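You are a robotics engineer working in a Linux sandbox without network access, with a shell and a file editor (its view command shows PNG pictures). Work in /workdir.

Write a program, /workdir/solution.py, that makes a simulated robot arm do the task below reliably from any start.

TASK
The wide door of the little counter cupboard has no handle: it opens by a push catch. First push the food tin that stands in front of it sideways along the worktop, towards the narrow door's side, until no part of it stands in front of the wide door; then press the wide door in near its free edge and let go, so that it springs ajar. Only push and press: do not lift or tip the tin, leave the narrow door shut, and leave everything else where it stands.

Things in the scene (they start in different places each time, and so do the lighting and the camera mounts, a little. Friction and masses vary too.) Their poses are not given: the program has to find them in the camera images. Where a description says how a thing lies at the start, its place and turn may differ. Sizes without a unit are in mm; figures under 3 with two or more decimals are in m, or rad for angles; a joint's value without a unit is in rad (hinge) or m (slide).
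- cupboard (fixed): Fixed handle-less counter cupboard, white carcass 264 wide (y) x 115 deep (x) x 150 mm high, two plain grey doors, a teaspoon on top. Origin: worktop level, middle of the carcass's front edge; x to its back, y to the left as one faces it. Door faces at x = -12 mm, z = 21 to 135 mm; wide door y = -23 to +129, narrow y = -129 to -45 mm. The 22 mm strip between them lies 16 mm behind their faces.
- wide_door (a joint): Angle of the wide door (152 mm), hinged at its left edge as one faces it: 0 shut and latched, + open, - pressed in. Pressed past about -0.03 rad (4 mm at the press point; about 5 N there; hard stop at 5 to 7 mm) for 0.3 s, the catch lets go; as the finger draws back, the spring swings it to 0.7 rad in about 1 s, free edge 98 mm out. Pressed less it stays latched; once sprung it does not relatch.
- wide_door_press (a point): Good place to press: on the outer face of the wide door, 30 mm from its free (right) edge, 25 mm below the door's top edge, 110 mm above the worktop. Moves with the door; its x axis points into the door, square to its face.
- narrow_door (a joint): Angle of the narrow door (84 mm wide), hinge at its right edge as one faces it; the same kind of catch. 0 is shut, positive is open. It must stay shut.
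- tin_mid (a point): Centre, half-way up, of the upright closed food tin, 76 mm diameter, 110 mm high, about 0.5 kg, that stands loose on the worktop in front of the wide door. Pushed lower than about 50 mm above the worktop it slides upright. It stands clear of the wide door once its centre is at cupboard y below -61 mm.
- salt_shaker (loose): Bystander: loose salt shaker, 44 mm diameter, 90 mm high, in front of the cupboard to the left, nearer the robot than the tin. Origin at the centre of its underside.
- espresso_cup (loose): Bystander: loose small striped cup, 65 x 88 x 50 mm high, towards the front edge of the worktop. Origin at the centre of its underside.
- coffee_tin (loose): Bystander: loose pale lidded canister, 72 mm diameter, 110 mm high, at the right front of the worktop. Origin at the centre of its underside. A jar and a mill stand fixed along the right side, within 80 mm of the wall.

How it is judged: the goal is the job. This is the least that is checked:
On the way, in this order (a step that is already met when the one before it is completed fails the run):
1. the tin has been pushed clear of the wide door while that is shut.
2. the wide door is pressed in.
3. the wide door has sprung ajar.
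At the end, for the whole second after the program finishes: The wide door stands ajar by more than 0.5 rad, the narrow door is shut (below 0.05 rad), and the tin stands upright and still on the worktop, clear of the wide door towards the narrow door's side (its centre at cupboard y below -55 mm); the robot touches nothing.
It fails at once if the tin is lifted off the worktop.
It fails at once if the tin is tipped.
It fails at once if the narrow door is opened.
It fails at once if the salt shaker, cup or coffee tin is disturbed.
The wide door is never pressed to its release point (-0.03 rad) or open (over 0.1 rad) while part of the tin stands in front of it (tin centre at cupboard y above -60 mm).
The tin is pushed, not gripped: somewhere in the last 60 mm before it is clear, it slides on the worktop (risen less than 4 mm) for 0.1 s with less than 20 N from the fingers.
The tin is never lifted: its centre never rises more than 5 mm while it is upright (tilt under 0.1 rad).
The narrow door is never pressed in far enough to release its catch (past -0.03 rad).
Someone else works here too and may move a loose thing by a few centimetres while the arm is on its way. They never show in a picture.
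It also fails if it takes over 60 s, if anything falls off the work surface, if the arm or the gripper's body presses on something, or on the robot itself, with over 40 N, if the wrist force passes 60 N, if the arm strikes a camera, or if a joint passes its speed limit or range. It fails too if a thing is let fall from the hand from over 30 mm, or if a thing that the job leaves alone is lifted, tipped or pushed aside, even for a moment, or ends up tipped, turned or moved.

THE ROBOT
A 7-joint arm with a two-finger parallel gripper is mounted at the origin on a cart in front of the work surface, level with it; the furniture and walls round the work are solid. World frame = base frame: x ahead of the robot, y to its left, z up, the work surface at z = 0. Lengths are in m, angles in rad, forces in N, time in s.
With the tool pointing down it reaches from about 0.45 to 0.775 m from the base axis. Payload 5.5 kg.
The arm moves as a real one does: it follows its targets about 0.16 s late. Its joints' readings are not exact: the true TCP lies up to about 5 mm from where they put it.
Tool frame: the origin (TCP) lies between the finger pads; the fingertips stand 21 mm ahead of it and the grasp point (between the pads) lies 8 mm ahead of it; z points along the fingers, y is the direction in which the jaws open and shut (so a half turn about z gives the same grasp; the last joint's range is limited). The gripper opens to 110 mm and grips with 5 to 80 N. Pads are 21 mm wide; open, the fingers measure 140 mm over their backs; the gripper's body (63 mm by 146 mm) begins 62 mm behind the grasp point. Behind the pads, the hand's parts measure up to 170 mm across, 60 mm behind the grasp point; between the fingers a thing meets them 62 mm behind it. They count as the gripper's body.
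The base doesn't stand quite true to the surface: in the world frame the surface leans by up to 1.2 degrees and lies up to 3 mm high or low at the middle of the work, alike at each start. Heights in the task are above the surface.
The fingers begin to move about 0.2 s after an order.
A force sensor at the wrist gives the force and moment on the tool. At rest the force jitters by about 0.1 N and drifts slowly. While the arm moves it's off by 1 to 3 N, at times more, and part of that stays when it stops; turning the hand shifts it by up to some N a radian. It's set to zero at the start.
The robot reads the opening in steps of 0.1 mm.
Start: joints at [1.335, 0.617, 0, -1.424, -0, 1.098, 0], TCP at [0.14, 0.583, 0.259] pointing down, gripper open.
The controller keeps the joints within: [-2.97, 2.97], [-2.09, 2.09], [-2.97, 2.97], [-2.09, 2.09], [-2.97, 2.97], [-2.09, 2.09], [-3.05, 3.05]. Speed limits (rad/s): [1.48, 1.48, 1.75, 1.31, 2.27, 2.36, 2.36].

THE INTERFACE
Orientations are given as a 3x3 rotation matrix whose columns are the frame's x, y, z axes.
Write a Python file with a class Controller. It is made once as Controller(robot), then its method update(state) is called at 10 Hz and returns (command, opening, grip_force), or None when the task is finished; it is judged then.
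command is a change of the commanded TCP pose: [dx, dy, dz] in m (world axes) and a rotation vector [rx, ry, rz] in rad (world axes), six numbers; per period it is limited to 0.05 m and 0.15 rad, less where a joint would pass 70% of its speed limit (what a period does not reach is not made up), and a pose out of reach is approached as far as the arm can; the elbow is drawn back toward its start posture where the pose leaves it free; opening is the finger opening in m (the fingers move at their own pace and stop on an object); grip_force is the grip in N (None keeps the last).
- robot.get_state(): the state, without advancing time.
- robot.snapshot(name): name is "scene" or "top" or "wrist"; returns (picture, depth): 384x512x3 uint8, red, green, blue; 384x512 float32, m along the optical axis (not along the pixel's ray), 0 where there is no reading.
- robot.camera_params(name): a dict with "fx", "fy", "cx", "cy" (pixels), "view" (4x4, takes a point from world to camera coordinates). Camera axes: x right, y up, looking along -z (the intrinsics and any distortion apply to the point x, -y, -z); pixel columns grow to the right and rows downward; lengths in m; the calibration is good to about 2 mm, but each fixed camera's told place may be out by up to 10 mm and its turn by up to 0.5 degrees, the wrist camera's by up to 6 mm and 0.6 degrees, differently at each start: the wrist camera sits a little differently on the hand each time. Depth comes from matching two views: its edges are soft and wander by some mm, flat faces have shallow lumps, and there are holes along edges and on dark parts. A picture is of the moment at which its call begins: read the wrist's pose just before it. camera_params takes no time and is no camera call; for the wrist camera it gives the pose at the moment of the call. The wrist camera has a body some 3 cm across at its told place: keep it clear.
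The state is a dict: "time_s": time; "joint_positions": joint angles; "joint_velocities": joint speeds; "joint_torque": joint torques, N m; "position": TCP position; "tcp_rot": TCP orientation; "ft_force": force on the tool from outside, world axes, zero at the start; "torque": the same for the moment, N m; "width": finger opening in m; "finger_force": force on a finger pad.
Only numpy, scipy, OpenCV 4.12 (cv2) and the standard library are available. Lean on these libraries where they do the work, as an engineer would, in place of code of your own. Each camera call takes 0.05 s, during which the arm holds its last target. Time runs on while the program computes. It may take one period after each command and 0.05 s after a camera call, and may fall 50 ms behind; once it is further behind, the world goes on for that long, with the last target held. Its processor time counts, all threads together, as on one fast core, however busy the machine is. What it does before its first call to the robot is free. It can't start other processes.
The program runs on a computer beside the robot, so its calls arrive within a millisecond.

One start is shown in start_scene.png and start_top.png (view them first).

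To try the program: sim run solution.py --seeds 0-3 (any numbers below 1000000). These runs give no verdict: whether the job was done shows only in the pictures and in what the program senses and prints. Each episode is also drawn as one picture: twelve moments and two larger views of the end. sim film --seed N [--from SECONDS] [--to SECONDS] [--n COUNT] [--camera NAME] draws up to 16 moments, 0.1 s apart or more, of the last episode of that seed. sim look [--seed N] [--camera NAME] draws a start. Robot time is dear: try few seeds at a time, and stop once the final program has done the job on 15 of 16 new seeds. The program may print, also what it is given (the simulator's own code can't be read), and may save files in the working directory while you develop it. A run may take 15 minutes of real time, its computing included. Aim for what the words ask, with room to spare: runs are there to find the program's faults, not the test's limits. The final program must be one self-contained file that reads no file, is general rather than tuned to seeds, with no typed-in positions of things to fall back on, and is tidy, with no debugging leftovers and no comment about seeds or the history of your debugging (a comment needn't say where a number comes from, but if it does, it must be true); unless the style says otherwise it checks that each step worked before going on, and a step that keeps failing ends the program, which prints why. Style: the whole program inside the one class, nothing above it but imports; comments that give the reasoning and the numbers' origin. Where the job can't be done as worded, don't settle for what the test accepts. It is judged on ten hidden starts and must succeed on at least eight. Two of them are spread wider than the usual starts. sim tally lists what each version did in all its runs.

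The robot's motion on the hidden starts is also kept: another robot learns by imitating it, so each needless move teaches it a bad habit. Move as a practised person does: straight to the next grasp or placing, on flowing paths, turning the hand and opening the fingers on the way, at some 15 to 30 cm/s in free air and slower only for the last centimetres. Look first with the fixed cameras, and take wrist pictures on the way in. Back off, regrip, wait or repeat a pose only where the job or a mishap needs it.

View /workdir/start_scene.png

View /workdir/start_top.png

```bash
cd /workdir; ls -la; sim --help; sim run --help; sim look --help; sim film --help; python3 -c "import numpy,scipy,cv2;print(numpy.__version__,scipy.__version__,cv2.__version__)"; python3 -c "import matplotlib"; nproc
```

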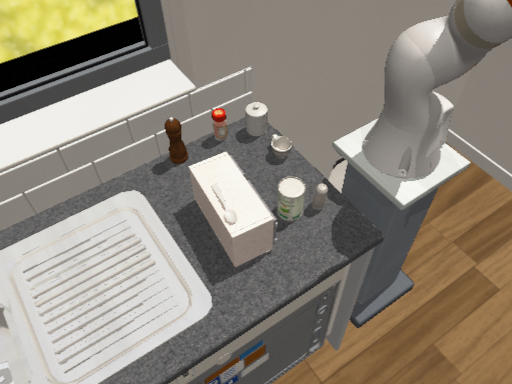

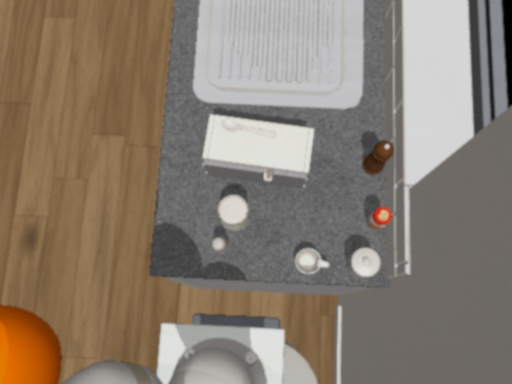

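```text
total 528
drwxr-xr-x  3 agent agent   4096 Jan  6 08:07 .
drwxr-xr-x 23 root  root    4096 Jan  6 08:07 ..
drwxr-xr-x  2 agent agent   4096 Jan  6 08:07 pics
-rw-r--r--  1 agent agent 288821 Jan  1  1970 start_scene.png
-rw-r--r--  1 agent agent 237381 Jan  1  1970 start_top.png
usage: sim [-h] {run,look,film,tally} ...

positional arguments:
  {run,look,film,tally}

options:
  -h, --help            show this help message and exit
usage: sim run [-h] [--seeds SEEDS] [--film] program

positional arguments:
  program

options:
  -h, --help     show this help message and exit
  --seeds SEEDS
  --film
usage: sim look [-h] [--seed SEED] [--camera CAMERA]

options:
  -h, --help       show this help message and exit
  --seed SEED
  --camera CAMERA
usage: sim film [-h] [--seed SEED] [--from START] [--to STOP] [--n N]
                [--camera CAMERA]

options:
  -h, --help       show this help message and exit
  --seed SEED
  --from START
  --to STOP
  --n N
  --camera CAMERA
2.3.5 1.16.1 4.12.0
4
Traceback (most recent call last):
  File "<string>", line 1, in <module>
    import matplotlib
ModuleNotFoundError: No module named 'matplotlib'
```

```bash
cd /workdir; mkdir -p dev; cat > dev/grab.py <<'E'
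import numpy as np, pickle, time, glob
class Controller:
    def __init__(s, robot):
        s.r=robot
    def update(s, st):
        d={'state':st}
        for n in ['scene','top','wrist']:
            d[n]=(s.r.snapshot(n), s.r.camera_params(n))
        k=len(glob.glob('/workdir/dev/g_*.pkl'))
        pickle.dump(d,open('/workdir/dev/g_%d.pkl'%k,'wb'))
        if k==0:
            print(st)
            for n in ['scene','top','wrist']: print(n,d[n][1])
        return None
E
sim run dev/grab.py --seeds 0-5; ls dev pics
```

```text
seed 0: ran (1.45 s)
  peaks (forces smoothed over 0.04 s; joint_speed as a share of its limit): {'wrist_N': 0.04, 'joint_speed': 0.0}
seed 1: ran (1.45 s)
  peaks (forces smoothed over 0.04 s; joint_speed as a share of its limit): {'wrist_N': 0.04, 'joint_speed': 0.0}
seed 2: ran (1.45 s)
  peaks (forces smoothed over 0.04 s; joint_speed as a share of its limit): {'wrist_N': 0.04, 'joint_speed': 0.0}
  printed:
    {'time_s': 0.0, 'joint_positions': array([ 1.33504251e+00,  6.17313783e-01,  2.32903902e-05, -1.42439335e+00,
           -2.26215027e-05,  1.09833535e+00,  6.96323792e-06]), 'joint_velocities': array([ 4.39453577e-04,  4.97491018e-04,  2.28049025e-05, -2.89582699e-04,
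            2.60919008e-04,  3.43656130e-04, -5.59425144e-05]), 'joint_torque': array([ 1.94349115e-01, -6.06637367e+01, -4.26624086e-01,  2.44654909e+01,
           -6.20903707e-01,  5.93139268e-02, -2.57876072e-03]), 'position': array([0.14013478, 0.58339005, 0.25850431]), 'tcp_rot': array([[-2.33554046e-01, -9.72343752e-01,  3.68532440e-04],
           [-9.72342586e-01,  2.33554337e-01,  1.50574515e-03],
           [-1.55017424e-03, -6.66691258e-06, -9.99998798e-01]]), 'ft_force': array([0., 0., 0.]), 'torque': array([ 0.0005493 ,  0.00286574, -0.00156079]), 'finger_force': 0.0, 'width': 0.110544}
    scene {'fx': 464.2109944727164, 'fy': 464.2109944727164, 'cx': 259.02254700817366, 'cy': 185.6692690073004, 'view': array([[-0.8375319 ,  0.54629178,  0.01027702,  0.45066373],
           [-0.42566343, -0.66415561,  0.61457951,  0.09184619],
           [ 0.34256527,  0.51035539,  0.78878794, -1.48540824],
           [ 0.        ,  0.        ,  0.        ,  1.        ]])}
    top {'fx': 523.1812984147342, 'fy': 523.1812984147342, 'cx': 258.77051246379506, 'cy': 194.84491228793354, 'view': array([[-0.02501203, -0.99934177, -0.02627599, -0.07033797],
           [ 0.97621697, -0.0300784 ,  0.21469913, -0.49273226],
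           [-0.21534815, -0.020281  ,  0.97632672, -1.32769815],
           [ 0.        ,  0.        ,  0.        ,  1.        ]])}
    wrist {'fx': 345.96037690074184, 'fy': 345.96037690074184, 'cx': 255.53522889913836, 'cy': 195.48084082980378, 'view': array([[ 9.72112764e-01, -2.34511811e-01, -9.92757896e-04,
            -1.08913442e-02],
           [ 2.24644797e-01,  9.32409864e-01, -2.83101680e-01,
            -5.38411195e-01],
           [ 6.73163448e-02,  2.74983738e-01,  9.59089388e-01,
            -5.50004798e-01],
           [ 0.00000000e+00,  0.00000000e+00,  0.00000000e+00,
             1.00000000e+00]])}
seed 3: ran (1.45 s)
  peaks (forces smoothed over 0.04 s; joint_speed as a share of its limit): {'wrist_N': 0.04, 'joint_speed': 0.0}
seed 4: ran (1.45 s)
  peaks (forces smoothed over 0.04 s; joint_speed as a share of its limit): {'wrist_N': 0.04, 'joint_speed': 0.0}
seed 5: ran (1.45 s)
  peaks (forces smoothed over 0.04 s; joint_speed as a share of its limit): {'wrist_N': 0.04, 'joint_speed': 0.0}
6 run
dev:
g_0.pkl
g_1.pkl
g_2.pkl
g_3.pkl
g_4.pkl
g_5.pkl
grab.py

pics:
```

```bash
cd /workdir; cat > dev/viz.py <<'E'
import numpy as np, pickle, cv2, sys, glob
def cloud(dep,p):
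    v,u=np.mgrid[:dep.shape[0],:dep.shape[1]]
    c=np.stack([(u-p['cx'])/p['fx']*dep,-(v-p['cy'])/p['fy']*dep,-dep],-1)
    T=np.linalg.inv(p['view'])
    return c@T[:3,:3].T+T[:3,3]
def hmap(P,ok,res=0.002,zmax=0.18,box=(0.2,0.9,-0.45,0.35)):
    P=P[ok]; 
    H=int((box[1]-box[0])/res);W=int((box[3]-box[2])/res)
    r=((box[1]-P[:,0])/res).astype(int);c=((box[3]-P[:,1])/res).astype(int)
    m=(r>=0)&(r<H)&(c>=0)&(c<W)&(P[:,2]>-0.03)
    im=np.full((H,W),-1.);np.maximum.at(im,(r[m],c[m]),P[m,2])
    o=cv2.applyColorMap(np.clip((im+0.02)/zmax*255,0,255).astype(np.uint8),cv2.COLORMAP_TURBO);o[im<-0.5]=0
    return o
if __name__=='__main__':
    rows=[];hs=[]
    for f in sorted(glob.glob('dev/g_*.pkl')):
        d=pickle.load(open(f,'rb'))
        rows.append(np.vstack([d[n][0][0][...,::-1] for n in ['top','scene']]))
        hs.append(np.vstack([hmap(cloud(d[n][0][1],d[n][1]),d[n][0][1]>0) for n in ['top','scene']]))
        print(np.linalg.inv(d['top'][1]['view'])[:3,3],np.linalg.inv(d['scene'][1]['view'])[:3,3])
        st=d['state'];T=np.eye(4);T[:3,:3]=st['tcp_rot'];T[:3,3]=st['position']
    print(np.linalg.inv(T)@np.linalg.inv(d['wrist'][1]['view']))
    cv2.imwrite('dev/a.png',np.vstack([np.hstack(rows[:3]),np.hstack(rows[3:6])]))
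    cv2.imwrite('dev/b.png',np.vstack([np.hstack(hs[:3]),np.hstack(hs[3:6])]))
    cv2.imwrite('dev/c.png',d['wrist'][0][0][...,::-1])
E
python3 dev/viz.py
```

View /workdir/dev/a.png

View /workdir/dev/b.png

View /workdir/dev/c.png

```text
[ 0.19333696 -0.11203932  1.40020816] [0.92539008 0.57289237 1.11059384]
[ 0.20816752 -0.1121161   1.39439432] [0.936208   0.5853915  1.11544604]
[ 0.20381699 -0.10203422  1.36711689] [0.94928161 0.58961754 1.10527665]
[ 0.20892748 -0.09298613  1.37497239] [0.93137285 0.5700485  1.1059647 ]
[ 0.18230136 -0.10539145  1.39292956] [0.9401852  0.6002386  1.10615201]
[ 0.2068675  -0.10432008  1.36195013] [0.94215201 0.59473246 1.1305469 ]
[[ 9.84434012e-04 -9.58633152e-01 -2.84642777e-01 -7.22642620e-02]
 [-9.99999045e-01 -6.67542767e-04 -1.21030454e-03 -1.18978559e-02]
 [ 9.70226829e-04  2.84643696e-01 -9.58632894e-01 -1.16439563e-01]
 [ 0.00000000e+00  0.00000000e+00  0.00000000e+00  1.00000000e+00]]
```

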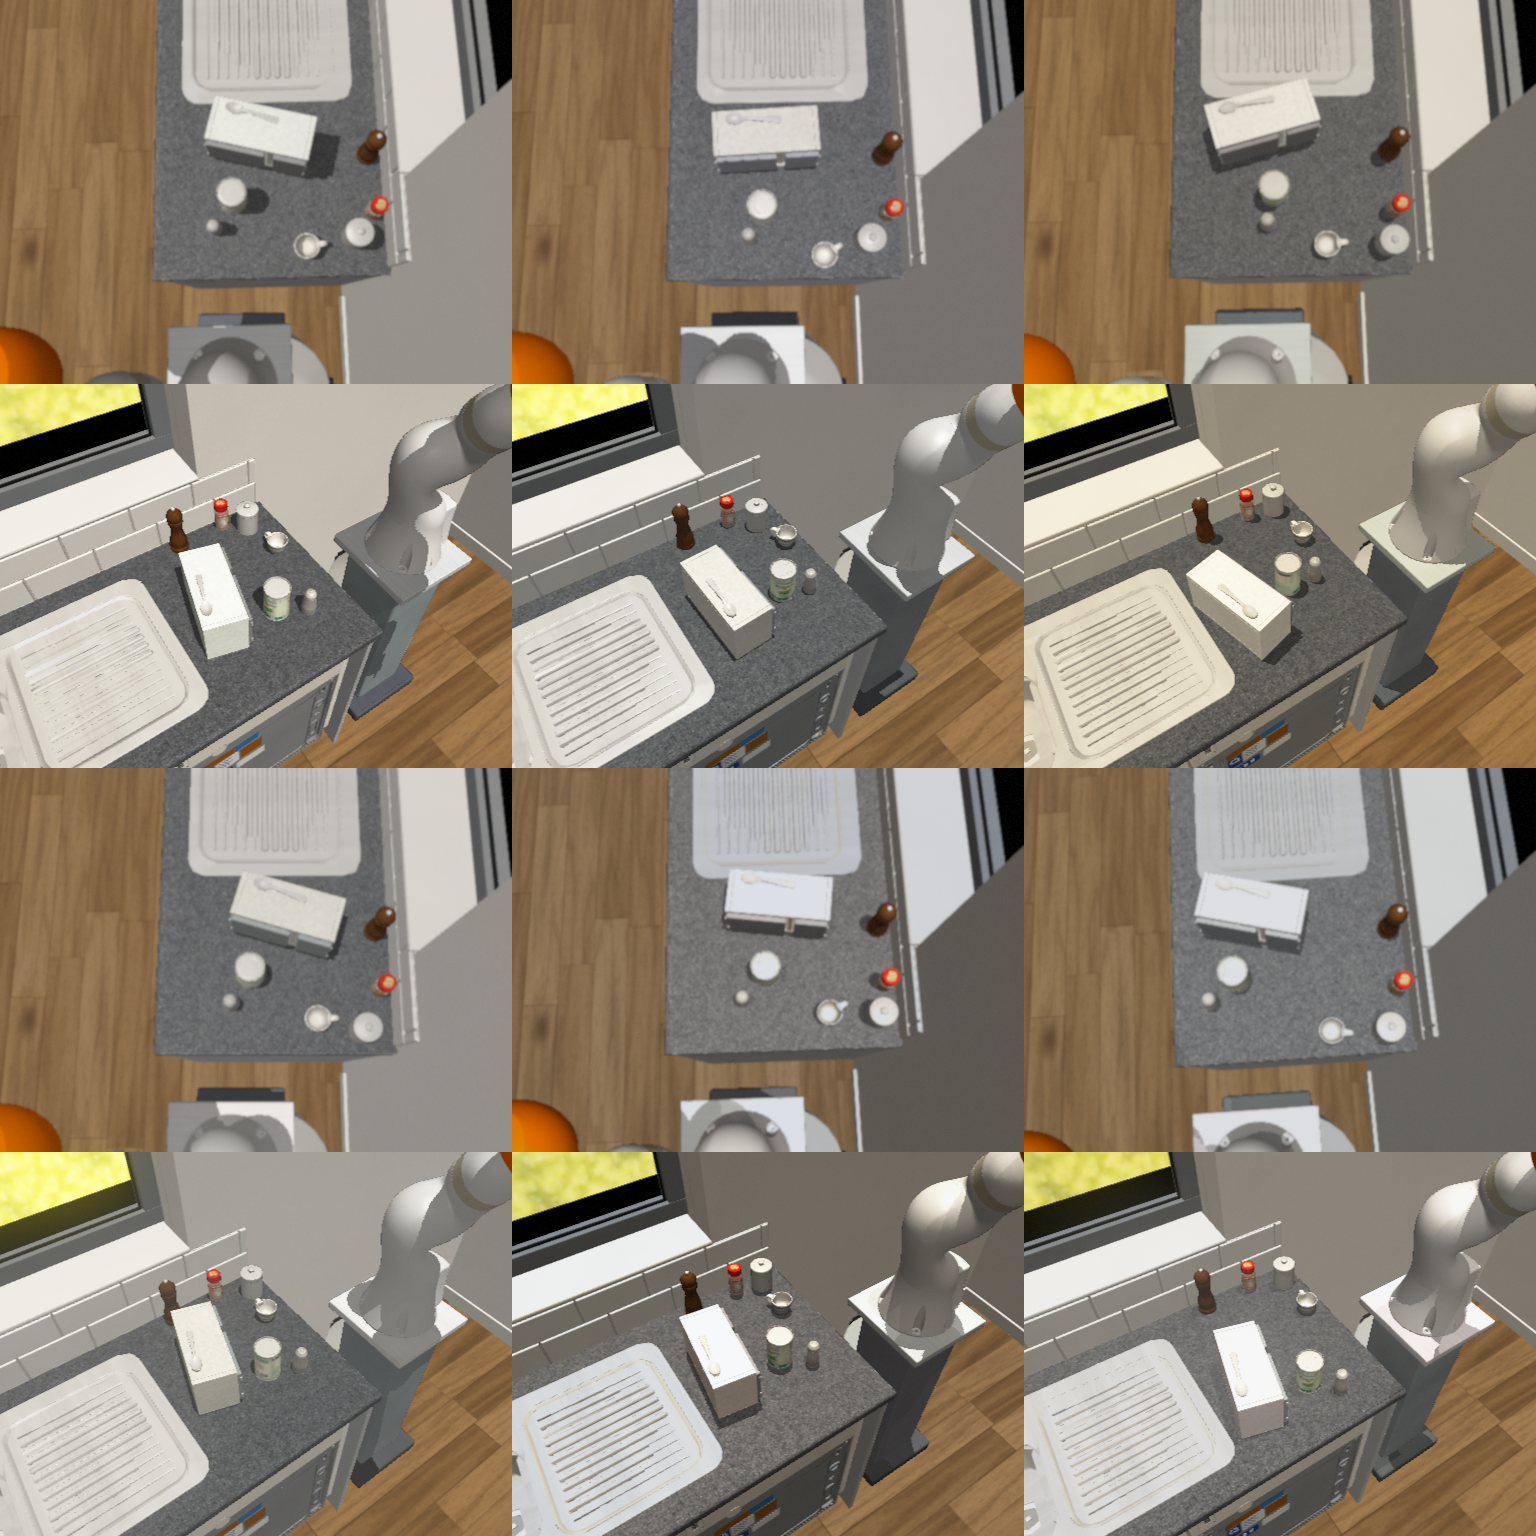

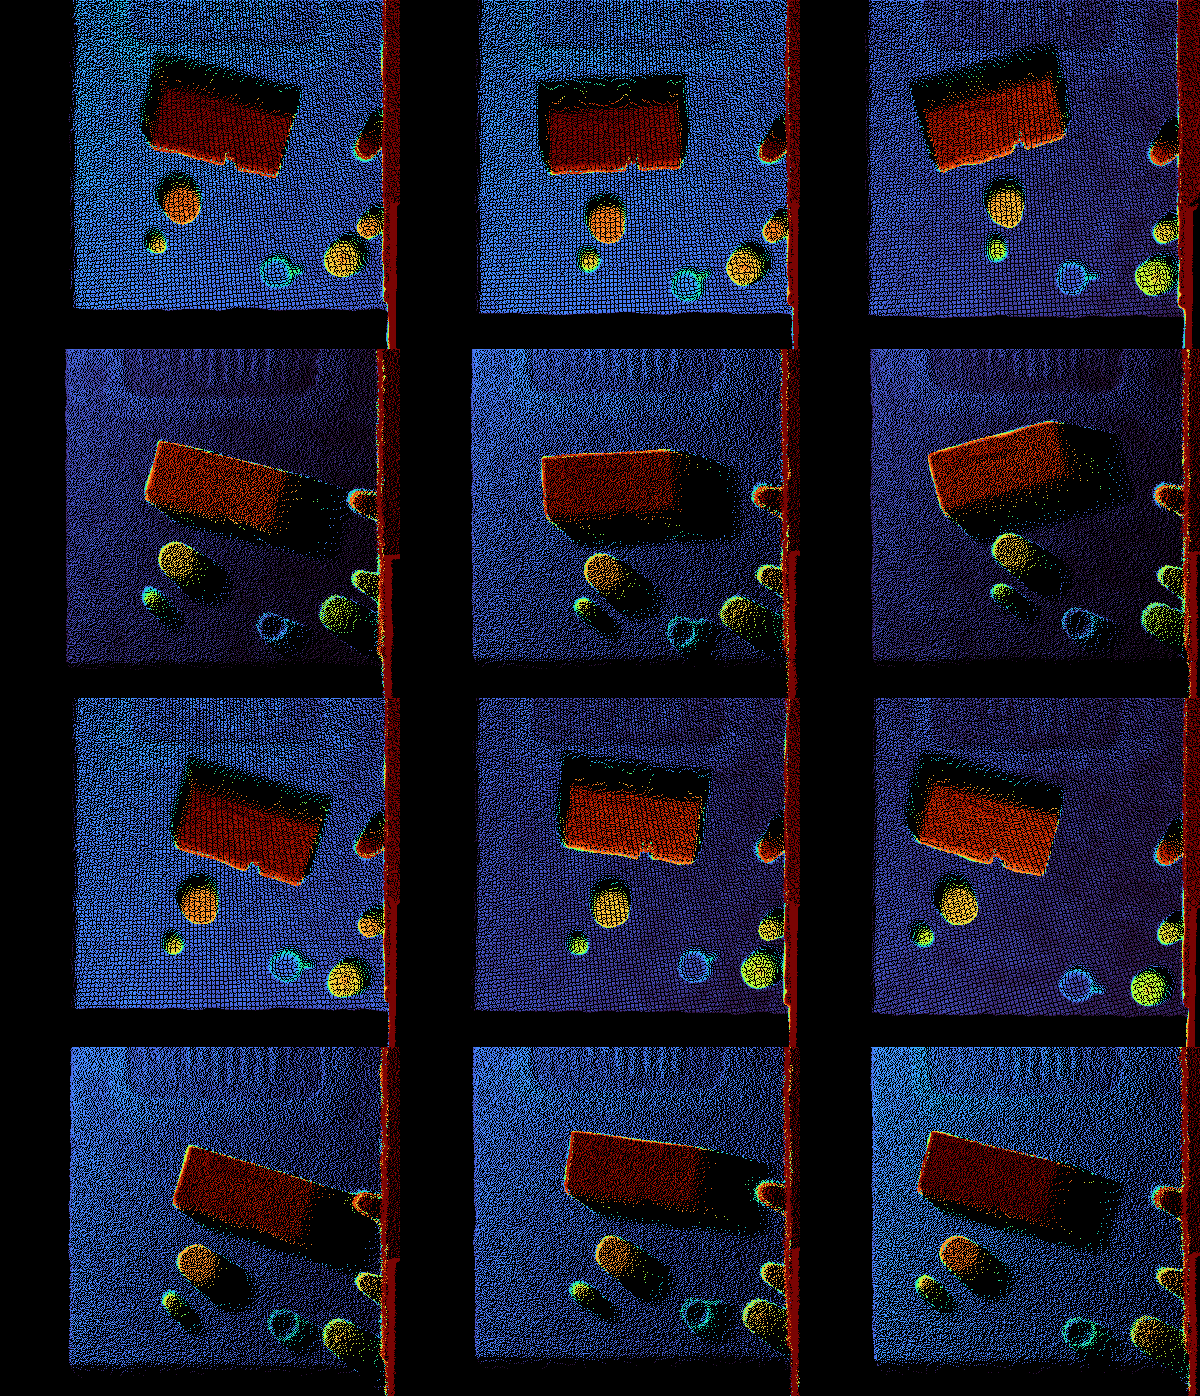

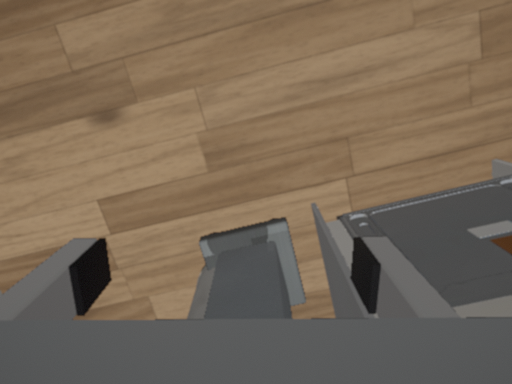

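```bash
cd /workdir; cat > dev/v2.py <<'E'
import sys; sys.path.insert(0,'dev')
from viz import *
np.set_printoptions(precision=4,suppress=True)
ims=[]
for f in sorted(glob.glob('dev/g_*.pkl')):
    d=pickle.load(open(f,'rb'))
    (im,dep),p=d['wrist']; st=d['state']
    T=np.eye(4);T[:3,:3]=st['tcp_rot'];T[:3,3]=st['position']
    C=np.linalg.inv(T)@np.linalg.inv(p['view'])
    print(C[:3,3],C[:3,2],p['fx'],p['cx'],p['cy'],dep[dep>0].min(), st['width'])
    o=cv2.applyColorMap(np.clip(dep/0.25*255,0,255).astype(np.uint8),cv2.COLORMAP_TURBO);o[dep==0]=0
    ims.append(np.vstack([im[150:,:,::-1],o[150:]]))
    P=(cloud(dep,p)-st['position'])@st['tcp_rot']
    m=(dep>0)&(dep<0.2)
    for s in (-1,1):
        Q=P[m&(P[...,1]*s>0.04)&(P[...,2]>-0.04)]
        if len(Q): print('  ',len(Q),np.percentile(Q,[2,50,98],axis=0).T.ravel())
cv2.imwrite('dev/a.png',np.vstack([np.hstack(ims[:3]),np.hstack(ims[3:6])]))
E
python3 dev/v2.py
```

View /workdir/dev/a.png

```text
[-0.0723 -0.0119 -0.1165] [-0.2846 -0.0012 -0.9586] 345.96037690074184 255.53522889913836 195.48084082980378 0.063568525 0.110544
   6424 [-0.0064 -0.005   0.0146 -0.0713 -0.0596 -0.0557 -0.0387 -0.0146  0.0193]
   6840 [-0.007  -0.0035  0.0141  0.0537  0.0574  0.0687 -0.0351 -0.0107  0.0207]
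[-0.0723 -0.0119 -0.1164] [-0.2846 -0.0012 -0.9586] 345.96037690074184 255.53522889913836 195.48084082980378 0.05730774 0.110544
   6662 [-0.0115 -0.0099  0.0097 -0.0707 -0.0589 -0.0551 -0.039  -0.0148  0.0166]
   7020 [-0.0113 -0.0067  0.0098  0.0542  0.0576  0.0684 -0.0353 -0.0109  0.0177]
[-0.0723 -0.0119 -0.1165] [-0.2846 -0.0012 -0.9586] 345.96037690074184 255.53522889913836 195.48084082980378 0.060808595 0.110544
   6450 [-0.0089 -0.0075  0.0126 -0.0673 -0.0549 -0.0509 -0.039  -0.0142  0.0209]
   6484 [-0.0084 -0.0032  0.0125  0.0584  0.0619  0.0726 -0.0316 -0.0087  0.0186]
[-0.0723 -0.0119 -0.1164] [-0.2847 -0.0012 -0.9586] 345.96037690074184 255.53522889913836 195.48084082980378 0.06190934 0.110544
   6897 [-0.008  -0.0061  0.0132 -0.0743 -0.0607 -0.0567 -0.039  -0.0151  0.0177]
   7443 [-0.0076 -0.0036  0.0133  0.0525  0.0559  0.0666 -0.0373 -0.0128  0.017 ]
[-0.0723 -0.0119 -0.1164] [-0.2846 -0.0012 -0.9586] 345.96037690074184 255.53522889913836 195.48084082980378 0.05336438 0.110544
   5357 [-0.0148 -0.0133  0.0065 -0.0736 -0.0601 -0.0563 -0.0333 -0.0074  0.027 ]
   5997 [-0.0154 -0.0121  0.0055  0.053   0.0566  0.0679 -0.0313 -0.0049  0.0223]
[-0.0723 -0.0119 -0.1164] [-0.2846 -0.0012 -0.9586] 345.96037690074184 255.53522889913836 195.48084082980378 0.05666026 0.110544
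   5271 [-0.0124 -0.0109  0.0088 -0.0716 -0.0588 -0.0549 -0.0323 -0.0057  0.0264]
   5919 [-0.0117 -0.0084  0.009   0.0544  0.058   0.0689 -0.0303 -0.0036  0.0246]
```

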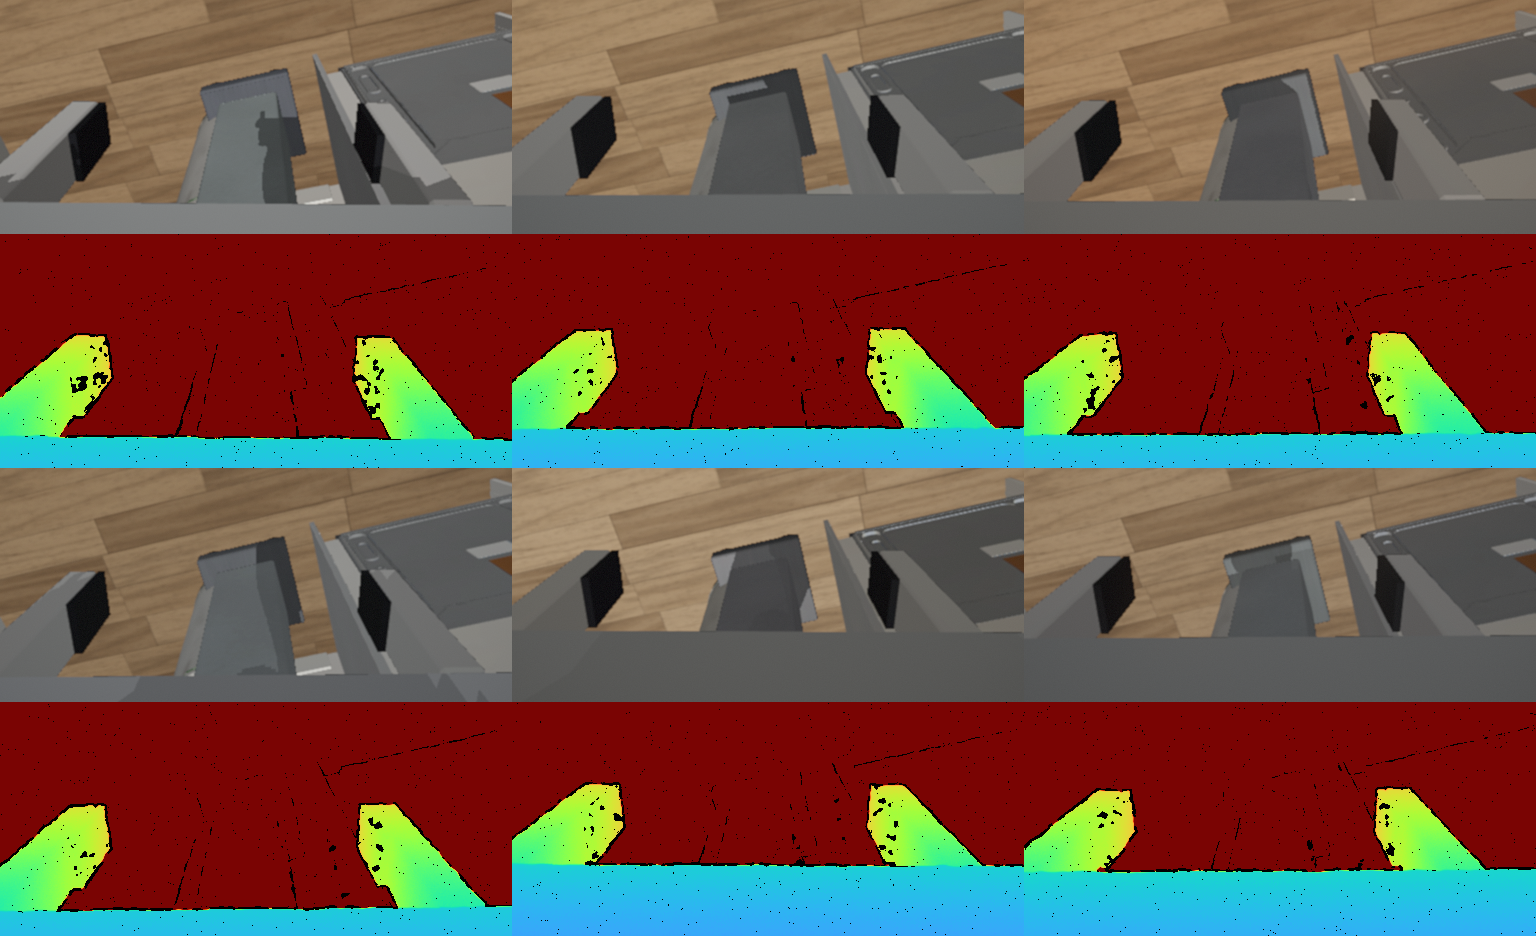

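```bash
cd /workdir; cat > dev/v3.py <<'E'
import sys; sys.path.insert(0,'dev')
from viz import *
np.set_printoptions(precision=4,suppress=True)
ims=[]
def plot(a,b,c,W=760,H=440,s=4000):
    im=np.zeros((H,W,3),np.uint8)
    for k in range(-20,21):
        cv2.line(im,(W//2+k*40,0),(W//2+k*40,H),(60,60,60) if k else (120,120,120));cv2.line(im,(0,130+k*40),(W,130+k*40),(60,60,60) if k else (120,120,120))
    u=(a*s+W//2).astype(int);v=(130-b*s).astype(int);m=(u>=0)&(u<W)&(v>=0)&(v<H)
    im[v[m],u[m]]=cv2.applyColorMap(np.clip(c[m]*255,0,255).astype(np.uint8)[:,None],cv2.COLORMAP_TURBO)[:,0]
    return im
for k in (1,3,4):
    d=pickle.load(open(f'dev/g_{k}.pkl','rb'))
    (im,dep),p=d['wrist']; st=d['state']
    P=(cloud(dep,p)-st['position'])@st['tcp_rot']
    Q=P[(dep>0)&(dep<0.2)]
    ims.append(np.hstack([plot(Q[:,1],Q[:,2],(Q[:,0]+.04)/.06),plot(Q[:,0],Q[:,2],(Q[:,1]+.08)/.16)]))
cv2.imwrite('dev/a.png',np.vstack(ims))
E
python3 dev/v3.py
```

View /workdir/dev/a.png

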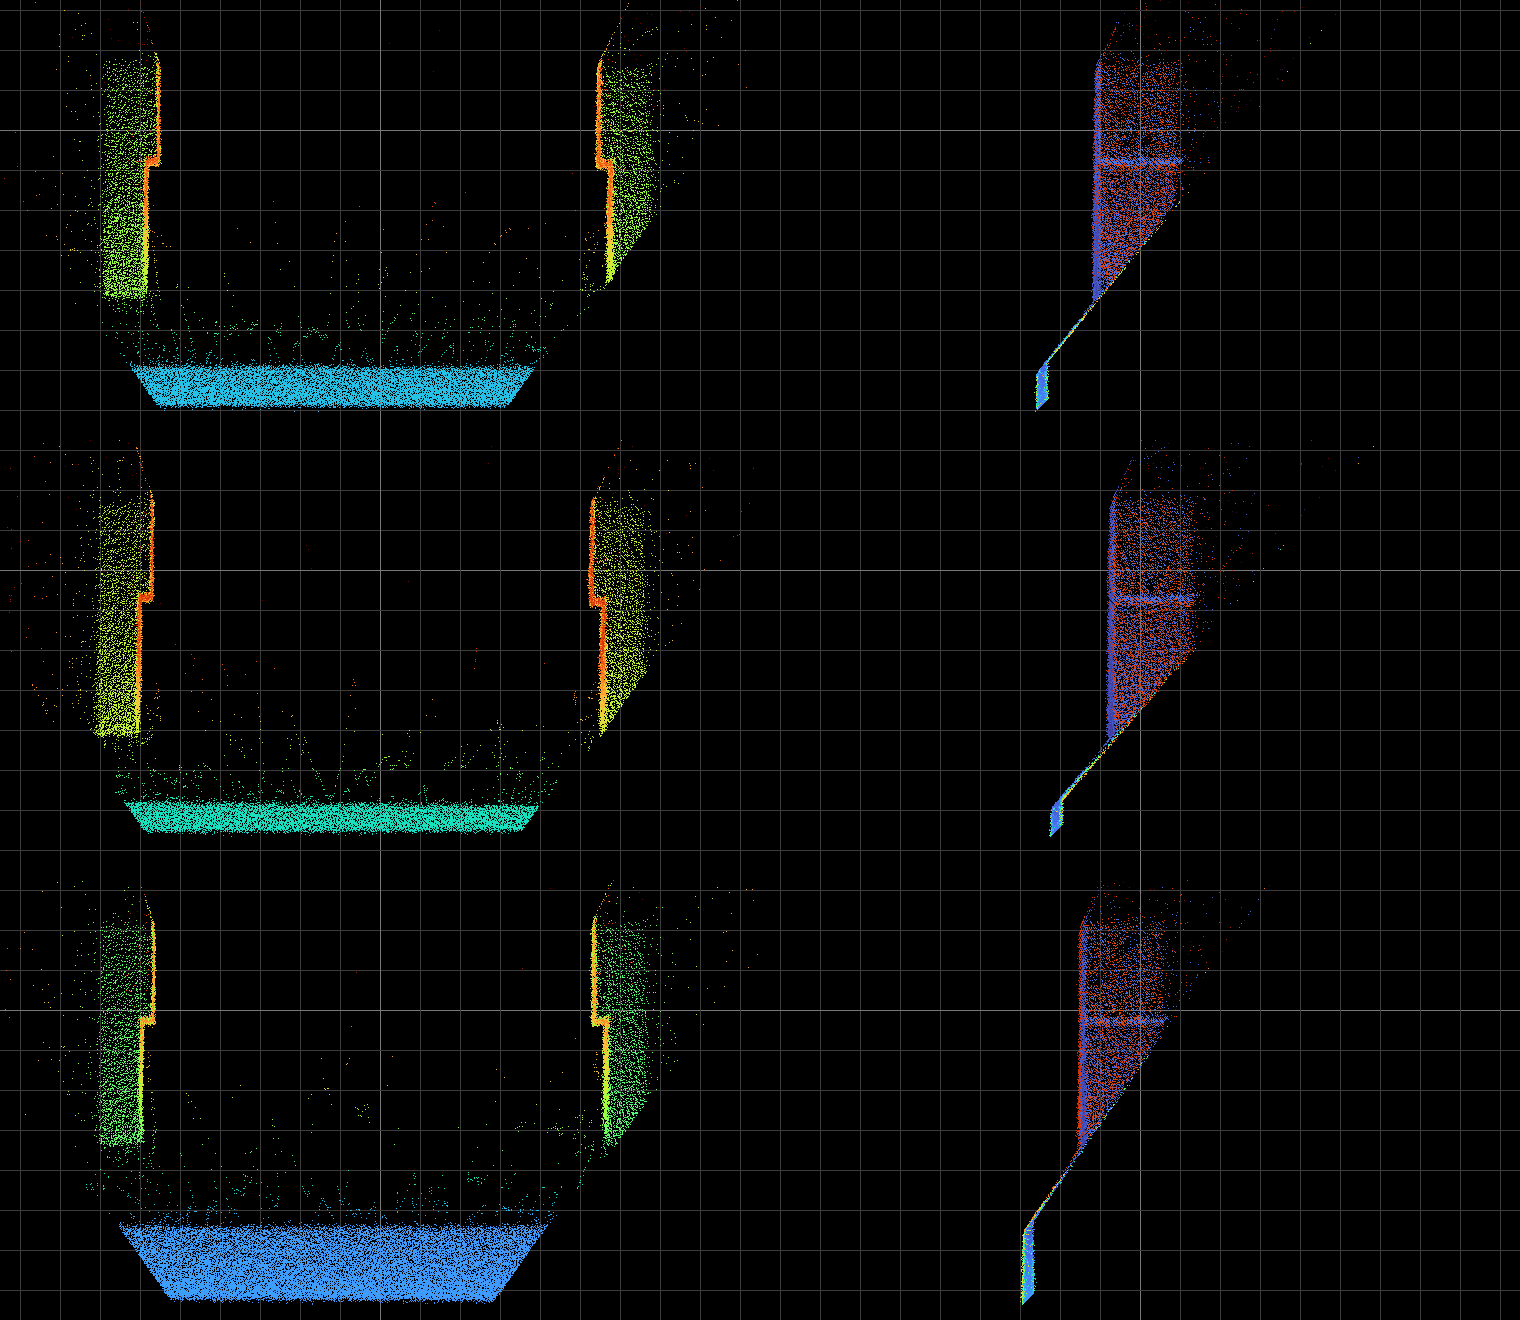

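```bash
cd /workdir; cat > solution.py <<'E'
import cv2
import numpy as np
from scipy import ndimage
from scipy.interpolate import BPoly
from scipy.optimize import least_squares
from scipy.spatial.distance import cdist
from scipy.spatial.transform import Rotation


class Controller:
    """Push the tin aside, then press the wide door so that it springs ajar.

    The top camera gives the rough layout, wrist pictures on the way refine it.
    The tin is pushed in the notch between the two half-open fingertips, which
    keeps it centred; the door is pressed with the back of the shut fingers.

    Things are kept in the cupboard's frame (x to its back, y to its left, z up
    from the worktop), so that a fixed camera's error, which they all share,
    drops out once the wrist camera has found the cupboard. Units: m, rad, N, s.
    """

    # The scene, from the task's description.
    CUPBOARD_HALF_WIDTH, CUPBOARD_DEPTH, CUPBOARD_HEIGHT = 0.132, 0.115, 0.150
    DOOR_X, DOOR_TOP, HINGE_Y, FREE_EDGE_Y = -0.012, 0.135, 0.129, -0.023
    PRESS_POINT = np.array([DOOR_X, FREE_EDGE_Y + 0.030, 0.110])
    TIN_RADIUS, TIN_HEIGHT = 0.038, 0.110
    TIN_CLEAR_Y = -0.061 - 0.010        # the task's limit, and 10 mm for error of sight

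    # The hand in the tool frame, from the robot's description.
    TIP_Z, FINGER_HALF_WIDTH, FINGER_THICKNESS = 0.021, 0.0105, 0.015
    BODY_Z, BODY_HALF_THICKNESS, BODY_HALF_LENGTH = -0.052, 0.0315, 0.073
    # Pointing down with the jaws square to the doors and the wrist camera on the
    # left, trailing the push. This is near the start pose, so the hand hardly turns.
    HAND_DOWN = Rotation.from_matrix([[0, -1, 0], [-1, 0, 0], [0, 0, -1]])

    PERIOD = 0.1
    FREE_SPEED, PUSH_SPEED, TOUCH_SPEED, ACCELERATION = 0.28, 0.10, 0.05, 0.5
    TRIES = 3

    class Failure(Exception):
        """A step cannot be done; the message says why."""

    def __init__(self, robot):
        self.robot = robot
        self.state = None
        self.script = self._job()

    def update(self, state):
        self.state = state
        try:
            return next(self.script, None)
        except self.Failure as why:
            print(f"Stopped: {why}")
            return None

    # ------------------------------------------------------------------ the job

    def _job(self):
        self.target = self.state["position"].copy()
        self.target_rot = Rotation.from_matrix(self.state["tcp_rot"])
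        self.speed = 0.0
        self.opening = self.state["width"]
        self._calibrate_wrist_camera()
        self._survey()

        pushes = presses = 0
        while True:
            if self.tin[1] > self.TIN_CLEAR_Y:
                if pushes == self.TRIES:
                    raise self.Failure("the tin still stands in front of the wide door")
                pushes += 1
                yield from self._push_tin()
            yield from self._reach_for_door()
            if self.tin[1] > self.TIN_CLEAR_Y:
                continue
            presses += 1
            yield from self._press_door()
            if (yield from self._let_go()):
                print("Done: the tin is clear and the wide door stands ajar.")
                return
            if presses == self.TRIES:
                raise self.Failure("the wide door did not spring ajar")

    def _push_tin(self):
        self._plan_push()

        def look_again():
            self._look()
            self._plan_push()

        yield from self._glide(lambda: self._way_in(self.plan), self.FREE_SPEED, self.TOUCH_SPEED,
                               look=look_again, look_at=(0.16, 0.08, 0.02))
        rot, _, end = self._push_poses(self.plan)
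        yield from self._glide(lambda: ([end], rot), self.PUSH_SPEED, 0.0, start_gently=0.02)
        self.tin = self.plan[-2:].copy()

    def _plan_push(self):
        """Choose the hand's attitude and the tin's end place that keep all gaps wide."""
        # tilt, lean, yaw, opening, contact height, tin's end x, tin's end y
        wanted = np.array([0.26, 0.0, 0.0, 0.040, 0.043, self.tin[0], -0.088])
        below = np.array([0.14, 0.30, 0.35, 0.014, 0.005, 0.035, 0.007])
        above = np.array([0.25, 0.30, 0.35, 0.004, 0.004, 0.035, 0.010])
        give = np.array([0.20, 0.15, 0.20, 0.010, 0.004, 0.020, 0.010])
        ring = np.exp(2j * np.pi * np.arange(16) / 16)
        rim = self.TIN_RADIUS * np.c_[ring.real, ring.imag, np.zeros(16)]

        def faults(plan):
            rot, start, end = self._push_poses(plan)
            way, _ = self._way_in(plan)
            path = np.vstack([np.linspace(way[-2], start, 3), np.linspace(start, end, 8)])
            hand = rot.apply(self._hand_outline(plan[3]))
            tins = np.c_[np.linspace(self.tin, plan[-2:], 6)[1:], np.zeros(5)]
            lid = rot.inv().apply(rim + [*self.tin, self.TIN_HEIGHT] - start)
            wrists = self._to_world(path - rot.apply([0, 0, 0.263]))
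            short = np.r_[0.020 - self._gaps(path[:, None] + hand),
                          0.020 - self._gaps(tins[:, None] + rim),
                          2 * (0.009 - (lid[:, 2].min() - self.BODY_Z)),
                          0.430 - np.linalg.norm(wrists - [0, 0, 0.36], axis=1).min()]
            skew = plan[2] - np.arctan2(plan[-2] - self.tin[0], self.tin[1] - plan[-1])
            return np.r_[(plan - wanted) / give, skew / 0.25, np.maximum(short, 0) / 0.004]

        self.plan = least_squares(faults, wanted, bounds=(wanted - below, wanted + above),
                                  x_scale=give, diff_step=None, max_nfev=8).x
        self.opening = self.plan[3]

    def _push_poses(self, plan):
        tilt, lean, yaw, opening, height = plan[:5]
        rot = self._attitude(tilt, lean, yaw)
        behind = np.sqrt(self.TIN_RADIUS ** 2 - (opening / 2) ** 2)
        offset = (np.array([-behind * np.sin(yaw), behind * np.cos(yaw), height])
                  - rot.apply([self.FINGER_HALF_WIDTH, 0, self.TIP_Z]))
        return rot, np.r_[self.tin, 0] + offset, np.r_[plan[-2:], 0] + offset

    def _way_in(self, plan):
        rot, start, _ = self._push_poses(plan)
        back = np.array([-np.sin(plan[2]), np.cos(plan[2]), 0])
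        up = np.array([0, 0, 1.0])
        return [start + 0.13 * back + 0.22 * up, start + 0.07 * back + 0.10 * up,
                start + 0.06 * back, start + 0.012 * back], rot

    def _press_pose(self):
        rot = self._attitude(self.plan[0], 0.2, 0.0)
        tip = rot.apply([0, -self.FINGER_THICKNESS, self.TIP_Z])
        return rot, self.PRESS_POINT - tip

    def _reach_for_door(self):
        rot, touch = self._press_pose()
        here = self._to_cupboard(self.target)
        way = [here + [0, 0.035, 0.01], [here[0], touch[1], touch[2]],
               touch - [0.05, 0, 0], touch - [0.006, 0, 0]]

        def look():
            self.opening = 0.0
            self._look()

        yield from self._glide(lambda: (way, rot), 0.18, 0.02, look=look, look_at=(0.09,))

    def _press_door(self):
        inward = self.axes[:, 0]
        rot, touch = self._press_pose()
        depth = (self._to_cupboard(self.target) - touch)[0]
        zero = self.state["ft_force"]
        held = 0
        while held < 5 and depth < 0.016:
            force = (zero - self.state["ft_force"]) @ inward
            step = np.clip((9.0 - force) * 0.00015, -0.001, 0.0015)
            depth += step
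            held += force > 7.0
            yield self._command(self.target + step * inward, self.target_rot)
        self.speed = 0.0

    def _let_go(self):
        rot, touch = self._press_pose()
        way = [touch + [-0.035, 0, 0.005], touch + [-0.06, 0, 0.06]]
        yield from self._glide(lambda: (way, rot), 0.2, 0.0)
        for _ in range(10):
            if self._door_angle() > 0.58:
                return True
            yield self._command(self.target, self.target_rot)
        return False

    # ------------------------------------------------------------------- motion

    def _glide(self, route, top_speed, end_speed, look=None, look_at=(), start_gently=0.0):
        origin = self.target.copy()
        first_rot = self.target_rot
        grid = np.linspace(0, 1, 200)
        look_at = list(look_at)
        shape, u, gone = None, 0.0, 0.0
        while u < 1:
            way, rot = route()
            way = np.vstack([origin, self._to_world(np.array(way))])
            rot = Rotation.from_matrix(self.axes) * rot
            if shape is None:
                shape, last_rot = way, rot
            shift = np.abs(way - shape).max()
            shape = shape + (way - shape) * min(1, 0.01 / max(shift, 1e-9))
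            turn = (rot * last_rot.inv()).as_rotvec()
            last_rot = Rotation.from_rotvec(turn * min(1, 0.05 / max(np.linalg.norm(turn), 1e-9))) * last_rot
            curve = BPoly(shape[:, None], [0, 1])
            arc = np.r_[0, np.cumsum(np.linalg.norm(np.diff(curve(grid), axis=0), axis=1))]
            done = np.interp(u, grid, arc)
            left = arc[-1] - done
            gain = self.ACCELERATION * self.PERIOD
            braking = np.sqrt(end_speed ** 2 + 2 * self.ACCELERATION * left + gain ** 2 / 4) - gain / 2
            self.speed = min(self.speed + gain, top_speed, max(braking, end_speed, 0.01))
            if gone < start_gently:
                self.speed = min(self.speed, self.TOUCH_SPEED)
            step = self.speed * self.PERIOD
            gone += step
            u = np.interp(done + step, arc, grid)
            part = min(1, (done + step) / (0.85 * arc[-1]))
            part = part * part * (3 - 2 * part)
            turn = (last_rot * first_rot.inv()).as_rotvec()
            yield self._command(curve(u), Rotation.from_rotvec(part * turn) * first_rot)
            if look_at and left - step < look_at[0]:
                look_at.pop(0)
                look()
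        self.speed = end_speed

    def _command(self, position, rot):
        change = np.r_[position - self.target, (rot * self.target_rot.inv()).as_rotvec()]
        self.target, self.target_rot = position, rot
        return change, self.opening, 40.0

    # ----------------------------------------------------------------- geometry

    def _to_world(self, points):
        return points @ self.axes.T + self.origin

    def _to_cupboard(self, points):
        return (points - self.origin) @ self.axes

    def _attitude(self, tilt, lean, yaw):
        return Rotation.from_euler("xyz", [-tilt, -lean, yaw]) * self.HAND_DOWN

    def _hand_outline(self, opening):
        """Points on the fingers' edges and the lower part of the body, in the tool frame."""
        def lattice(*ticks):
            return np.stack(np.meshgrid(*ticks), -1).reshape(-1, 3)

        sides = np.array([-1, 1])
        fingers = lattice(sides * self.FINGER_HALF_WIDTH, sides * (opening / 2 + self.FINGER_THICKNESS),
                          np.linspace(self.TIP_Z, self.BODY_Z, 4))
        body = lattice(np.linspace(-1, 1, 3) * self.BODY_HALF_THICKNESS,
                       np.linspace(-1, 1, 7) * self.BODY_HALF_LENGTH, [self.BODY_Z, self.BODY_Z - 0.035])
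        return np.vstack([fingers, body])

    def _cupboard_gap(self, points):
        low = [self.DOOR_X, -self.CUPBOARD_HALF_WIDTH, -1]
        high = [self.CUPBOARD_DEPTH, self.CUPBOARD_HALF_WIDTH, self.CUPBOARD_HEIGHT]
        return self._signed_gap(np.maximum(low - points, points - high))

    def _gaps(self, points):
        """Least distance from the points to the cupboard and to each bystander."""
        points = points.reshape(-1, 3)
        beside = cdist(points[:, :2], self.bystanders[:, :2]) - self.bystanders[:, 2]
        over = points[:, 2:] - self.bystanders[:, 3]
        return np.r_[self._cupboard_gap(points).min(), self._signed_gap(np.stack([beside, over], -1)).min(0)]

    @staticmethod
    def _signed_gap(excess):
        """Distance to a solid (negative inside), from how far a point is beyond each of its faces."""
        return np.linalg.norm(np.maximum(excess, 0), axis=-1) + np.minimum(excess.max(-1), 0)

    # -------------------------------------------------------------------- sight

    def _cloud(self, camera, stride):
        params = self.robot.camera_params(camera)
        depth = self.robot.snapshot(camera)[1]
        jump = cv2.morphologyEx(depth, cv2.MORPH_GRADIENT, np.ones((3, 3), np.uint8))
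        good = (depth > 0) & (jump < 0.03 * depth)
        rows, cols = (stride * index for index in np.nonzero(good[::stride, ::stride]))
        rays = np.c_[(cols - params["cx"]) / params["fx"], (params["cy"] - rows) / params["fy"],
                     -np.ones(len(rows))]
        view = params["view"]
        return (rays * depth[rows, cols, None] - view[:3, 3]) @ view[:3, :3]

    def _calibrate_wrist_camera(self):
        state = self.robot.get_state()
        points = (self._cloud("wrist", 1) - state["position"]) @ state["tcp_rot"]
        points = points[(np.abs(points) < [0.03, 0.085, 0.035]).all(1)]
        fingers = [points[points[:, 1] * side > 0.04] for side in (-1, 1)]
        if min(map(len, fingers)) < 500:
            raise self.Failure("the wrist camera does not see the fingers")
        seen = []
        for finger in fingers:
            side_x = np.percentile(finger[:, 0], 20)
            side = finger[np.abs(finger[:, 0] - side_x) < 0.0015]
            tip_z = np.percentile(side[:, 2], 99.5)
            pad = finger[(finger[:, 0] > side_x + 0.004) & (finger[:, 2] > tip_z - 0.022)]
            seen.append([side_x, np.median(pad[:, 1]), tip_z])
        self.camera_error = np.mean(seen, axis=0) - [-self.FINGER_HALF_WIDTH, 0, self.TIP_Z]

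    def _wrist_points(self):
        state = self.robot.get_state()
        points = (self._cloud("wrist", 3) - state["position"]) @ state["tcp_rot"] - self.camera_error
        fingers = (np.abs(points[:, :2]) < [0.018, state["width"] / 2 + 0.022]).all(1) & (points[:, 2] < 0.028)
        body = (np.abs(points[:, :2]) < [0.04, 0.09]).all(1) & (points[:, 2] < self.BODY_Z + 0.008)
        return points[~fingers & ~body] @ state["tcp_rot"].T + state["position"]

    @staticmethod
    def _blobs(points, least):
        """Split points into groups that hang together in plan view."""
        if len(points) < least:
            return []
        cells = ((points[:, :2] - points[:, :2].min(0)) / 0.005).astype(int)
        grid = np.zeros(cells.max(0) + 1, bool)
        grid[tuple(cells.T)] = True
        labels = ndimage.label(grid, np.ones((3, 3)))[0][tuple(cells.T)]
        return [points[labels == k] for k in np.flatnonzero(np.bincount(labels) >= least)]

    def _survey(self):
        points = self._cloud("top", 1)
        points = points[(np.abs(points - [0.6, 0, 0.1]) < [0.35, 0.5, 0.15]).all(1)]
        flat = points[np.abs(points[:, 2]) < 0.03][::20]
        plane = least_squares(lambda p: flat[:, :2] @ p[:2] + p[2] - flat[:, 2], np.zeros(3),
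                              loss="cauchy", f_scale=0.003).x
        up = np.r_[-plane[:2], 1] / np.linalg.norm(np.r_[plane[:2], 1])
        heights = (points - [0, 0, plane[2]]) @ up
        level = points - np.outer(heights, up)

        size = np.array([self.CUPBOARD_DEPTH, 2 * self.CUPBOARD_HALF_WIDTH])
        tops = self._blobs(level[np.abs(heights - self.CUPBOARD_HEIGHT) < 0.012], 500)
        boxes = [cv2.minAreaRect(top[:, :2].astype(np.float32)) for top in tops]
        boxes = [box for box in boxes if np.abs(np.sort(box[1]) - size).max() < 0.03]
        if not boxes:
            raise self.Failure("the top camera does not show the cupboard")
        centre, sides, angle = boxes[0]
        angle = np.radians(angle) + (np.pi / 2 if sides[0] > sides[1] else 0)
        back = np.array([np.cos(angle), np.sin(angle)])
        back *= np.sign(back @ centre)
        back = np.r_[back, back @ plane[:2]]
        back /= np.linalg.norm(back)
        self.axes = np.c_[back, np.cross(up, back), up]
        self.origin = np.r_[centre, centre @ plane[:2] + plane[2]] - back * self.CUPBOARD_DEPTH / 2

        points = self._loose(self._to_cupboard(points))
        lids = self._blobs(points[np.abs(points[:, 2] - self.TIN_HEIGHT) < 0.012], 200)
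        lids = [cv2.minEnclosingCircle(lid[:, :2].astype(np.float32)) for lid in lids]
        lids = [np.array(centre) for centre, radius in lids if abs(radius - self.TIN_RADIUS) < 0.012]
        if not lids:
            raise self.Failure("the top camera does not show the tin")
        door = [self.DOOR_X, (self.HINGE_Y + self.FREE_EDGE_Y) / 2]
        self.tin = min(lids, key=lambda lid: np.linalg.norm(lid - door))
        self.bystanders = np.zeros((0, 4))
        self._place_bystanders(points)

    def _loose(self, points):
        return points[(np.abs(points - [-0.17, 0, 0.075]) < [0.17, 0.25, 0.05]).all(1)
                      & (self._cupboard_gap(points) > 0.012)]

    def _look(self):
        points = self._wrist_points()
        self._place_cupboard(points)
        points = self._loose(self._to_cupboard(points))
        self._place_tin(points)
        self._place_bystanders(points)

    def _place_cupboard(self, points):
        points = points[::3]
        for gate in (0.025, 0.008, 0.004):
            local = self._to_cupboard(points)
            x, y, z = local.T
            wall = (z > 0.03) & (z < 0.125)
            faces = [(2, 0.0, (x > -0.2) & (x < -0.03) & (np.abs(y) < 0.2)),
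                     (0, self.DOOR_X, wall & (y > self.FREE_EDGE_Y + gate) & (y < self.HINGE_Y - gate - 0.005)),
                     (1, self.CUPBOARD_HALF_WIDTH, wall & (x > gate) & (x < self.CUPBOARD_DEPTH - gate))]
            rows, misses = [np.diag([0.02, 0.02, 0.005, 0.1, 0.1, 0.1])], [np.zeros(6)]
            for axis, level, inside in faces:
                face = local[inside & (np.abs(local[:, axis] - level) < gate)]
                if len(face) >= 25:
                    normal = np.tile(np.eye(3)[axis], (len(face), 1))
                    rows.append(np.c_[np.cross(face, normal), normal] / np.sqrt(len(face)))
                    misses.append((face[:, axis] - level) / np.sqrt(len(face)))
            change = np.linalg.lstsq(np.vstack(rows), np.concatenate(misses))[0]
            self.origin = self._to_world(change[3:])
            self.axes = self.axes @ Rotation.from_rotvec(change[:3]).as_matrix()

    def _place_tin(self, points):
        points = points[np.linalg.norm(points[:, :2] - self.tin, axis=1) < self.TIN_RADIUS + 0.06]
        points = points[::len(points) // 400 + 1]

        def misses(centres):
            beside = cdist(centres, points[:, :2]) - self.TIN_RADIUS
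            return np.maximum(beside, points[:, 2] - self.TIN_HEIGHT)

        guesses = self.tin + np.mgrid[-12:13, -12:13].reshape(2, -1).T * 0.005
        votes = (np.abs(misses(guesses)) < 0.004).sum(1)
        if votes.max() < 60:
            return False
        self.tin = least_squares(lambda centre: misses([centre])[0], guesses[votes.argmax()],
                                 loss="cauchy", f_scale=0.001).x
        return True

    def _place_bystanders(self, points):
        points = points[np.linalg.norm(points[:, :2] - self.tin, axis=1) > self.TIN_RADIUS + 0.008]
        for blob in self._blobs(points, 40):
            centre, radius = cv2.minEnclosingCircle(blob[:, :2].astype(np.float32))
            seen = np.r_[centre, radius, blob[:, 2].max()]
            same = np.linalg.norm(self.bystanders[:, :2] - centre, axis=1) < 0.05
            seen[2:] = np.vstack([seen, self.bystanders[same]])[:, 2:].max(0)
            self.bystanders = np.vstack([self.bystanders[~same], seen])

    def _door_angle(self):
        points = self._to_cupboard(self._wrist_points())
        out, along = self.DOOR_X - points[:, 0], self.HINGE_Y - points[:, 1]
        reach = np.hypot(out, along)
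        door = (reach > 0.06) & (reach < 0.145) & (np.abs(points[:, 2] - 0.128) < 0.011) & (out > -0.01)
        return np.median(np.arctan2(out, along)[door]) if door.sum() > 20 else 0.0
E
cat > dev/off.py <<'E'
import sys,pickle,glob,time,numpy as np
sys.path.insert(0,'/workdir')
from solution import Controller
np.set_printoptions(precision=4,suppress=True,linewidth=160)
class R:
    def __init__(s,d): s.d=d
    def get_state(s): return s.d['state']
    def snapshot(s,n): return s.d[n][0]
    def camera_params(s,n): return s.d[n][1]
for f in sorted(glob.glob('dev/g_*.pkl')):
    c=Controller(R(pickle.load(open(f,'rb'))))
    t=time.time();c._calibrate_wrist_camera();t1=time.time();c._survey();t2=time.time();c._plan_push();t3=time.time()
    print(f,'cam',c.camera_error,'org',c.origin,'yaw',np.degrees(np.arctan2(c.axes[1,0],c.axes[0,0])).round(1),'up',c.axes[:,2],'tin',c.tin,np.diff([t,t1,t2,t3]))
    print(c.bystanders);print(c.plan)
E
OMP_NUM_THREADS=1 python3 dev/off.py
```

```text
dev/g_0.pkl cam [ 0.0044 -0.0009 -0.003 ] org [ 0.5813 -0.0767  0.0099] yaw -13.1 up [-0.012  -0.0199  0.9997] tin [-0.1051  0.0422] [0.0202 0.0416 0.0399]
[[-0.1859 -0.1822  0.0416  0.0529]
 [-0.1935  0.0684  0.0159  0.0931]]
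[ 0.1752 -0.0222  0.0398  0.0389  0.0455 -0.1041 -0.0881]
dev/g_1.pkl cam [-0.0003 -0.0003 -0.0063] org [ 0.5653 -0.0804  0.0091] yaw 2.4 up [-0.0067 -0.0097  0.9999] tin [-0.1151  0.0199] [0.0177 0.0383 0.0324]
[[-0.235  -0.1419  0.041   0.0495]
 [-0.2104 -0.2431  0.0344  0.1109]
 [-0.1908  0.0579  0.0197  0.091 ]]
[ 0.2179 -0.0442  0.0015  0.0393  0.0452 -0.115  -0.088 ]
dev/g_2.pkl cam [ 0.0025  0.0039 -0.0048] org [ 0.595  -0.0525 -0.0041] yaw 15.8 up [-0.0063 -0.0217  0.9997] tin [-0.1117  0.0224] [0.0211 0.0329 0.042 ]
[[-0.3207 -0.2212  0.0336  0.1092]
 [-0.2781 -0.0796  0.0404  0.0488]
 [-0.2425 -0.2492  0.0105  0.1043]
 [-0.1889  0.0638  0.0202  0.093 ]]
[ 0.1971 -0.0486  0.0036  0.0394  0.0454 -0.1115 -0.088 ]
dev/g_3.pkl cam [ 0.0034 -0.002  -0.0056] org [ 0.5693 -0.1248  0.0041] yaw -17.1 up [-0.0075 -0.017   0.9998] tin [-0.1055  0.0465] [0.0181 0.0308 0.0332]
[[-0.1966  0.0691  0.0164  0.093 ]
 [-0.1625 -0.1632  0.0428  0.0506]
 [-0.1639 -0.2491  0.0236  0.0992]]
[ 0.1922 -0.0202  0.0001  0.0386  0.0451 -0.105  -0.0829]
dev/g_4.pkl cam [-0.004  -0.0015 -0.0014] org [ 0.5909 -0.1045 -0.0078] yaw -7.9 up [-0.0076 -0.0157  0.9998] tin [-0.1176  0.0167] [0.0174 0.0277 0.0301]
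[[-0.201  -0.1711  0.0407  0.0518]
 [-0.201   0.0692  0.0169  0.0913]]
[ 0.2159 -0.0451  0.0017  0.0393  0.0452 -0.1175 -0.088 ]
dev/g_5.pkl cam [-0.0009 -0.0001  0.0009] org [ 0.5806 -0.0094 -0.0089] yaw -14.5 up [-0.0052 -0.0172  0.9998] tin [-0.1043  0.0151] [0.0356 0.0371 0.0369]
[[-0.1879 -0.2343  0.0238  0.042 ]
 [-0.1853  0.0656  0.0191  0.0947]]
[ 0.1502 -0.0232  0.055   0.0393  0.0457 -0.1049 -0.088 ]
```

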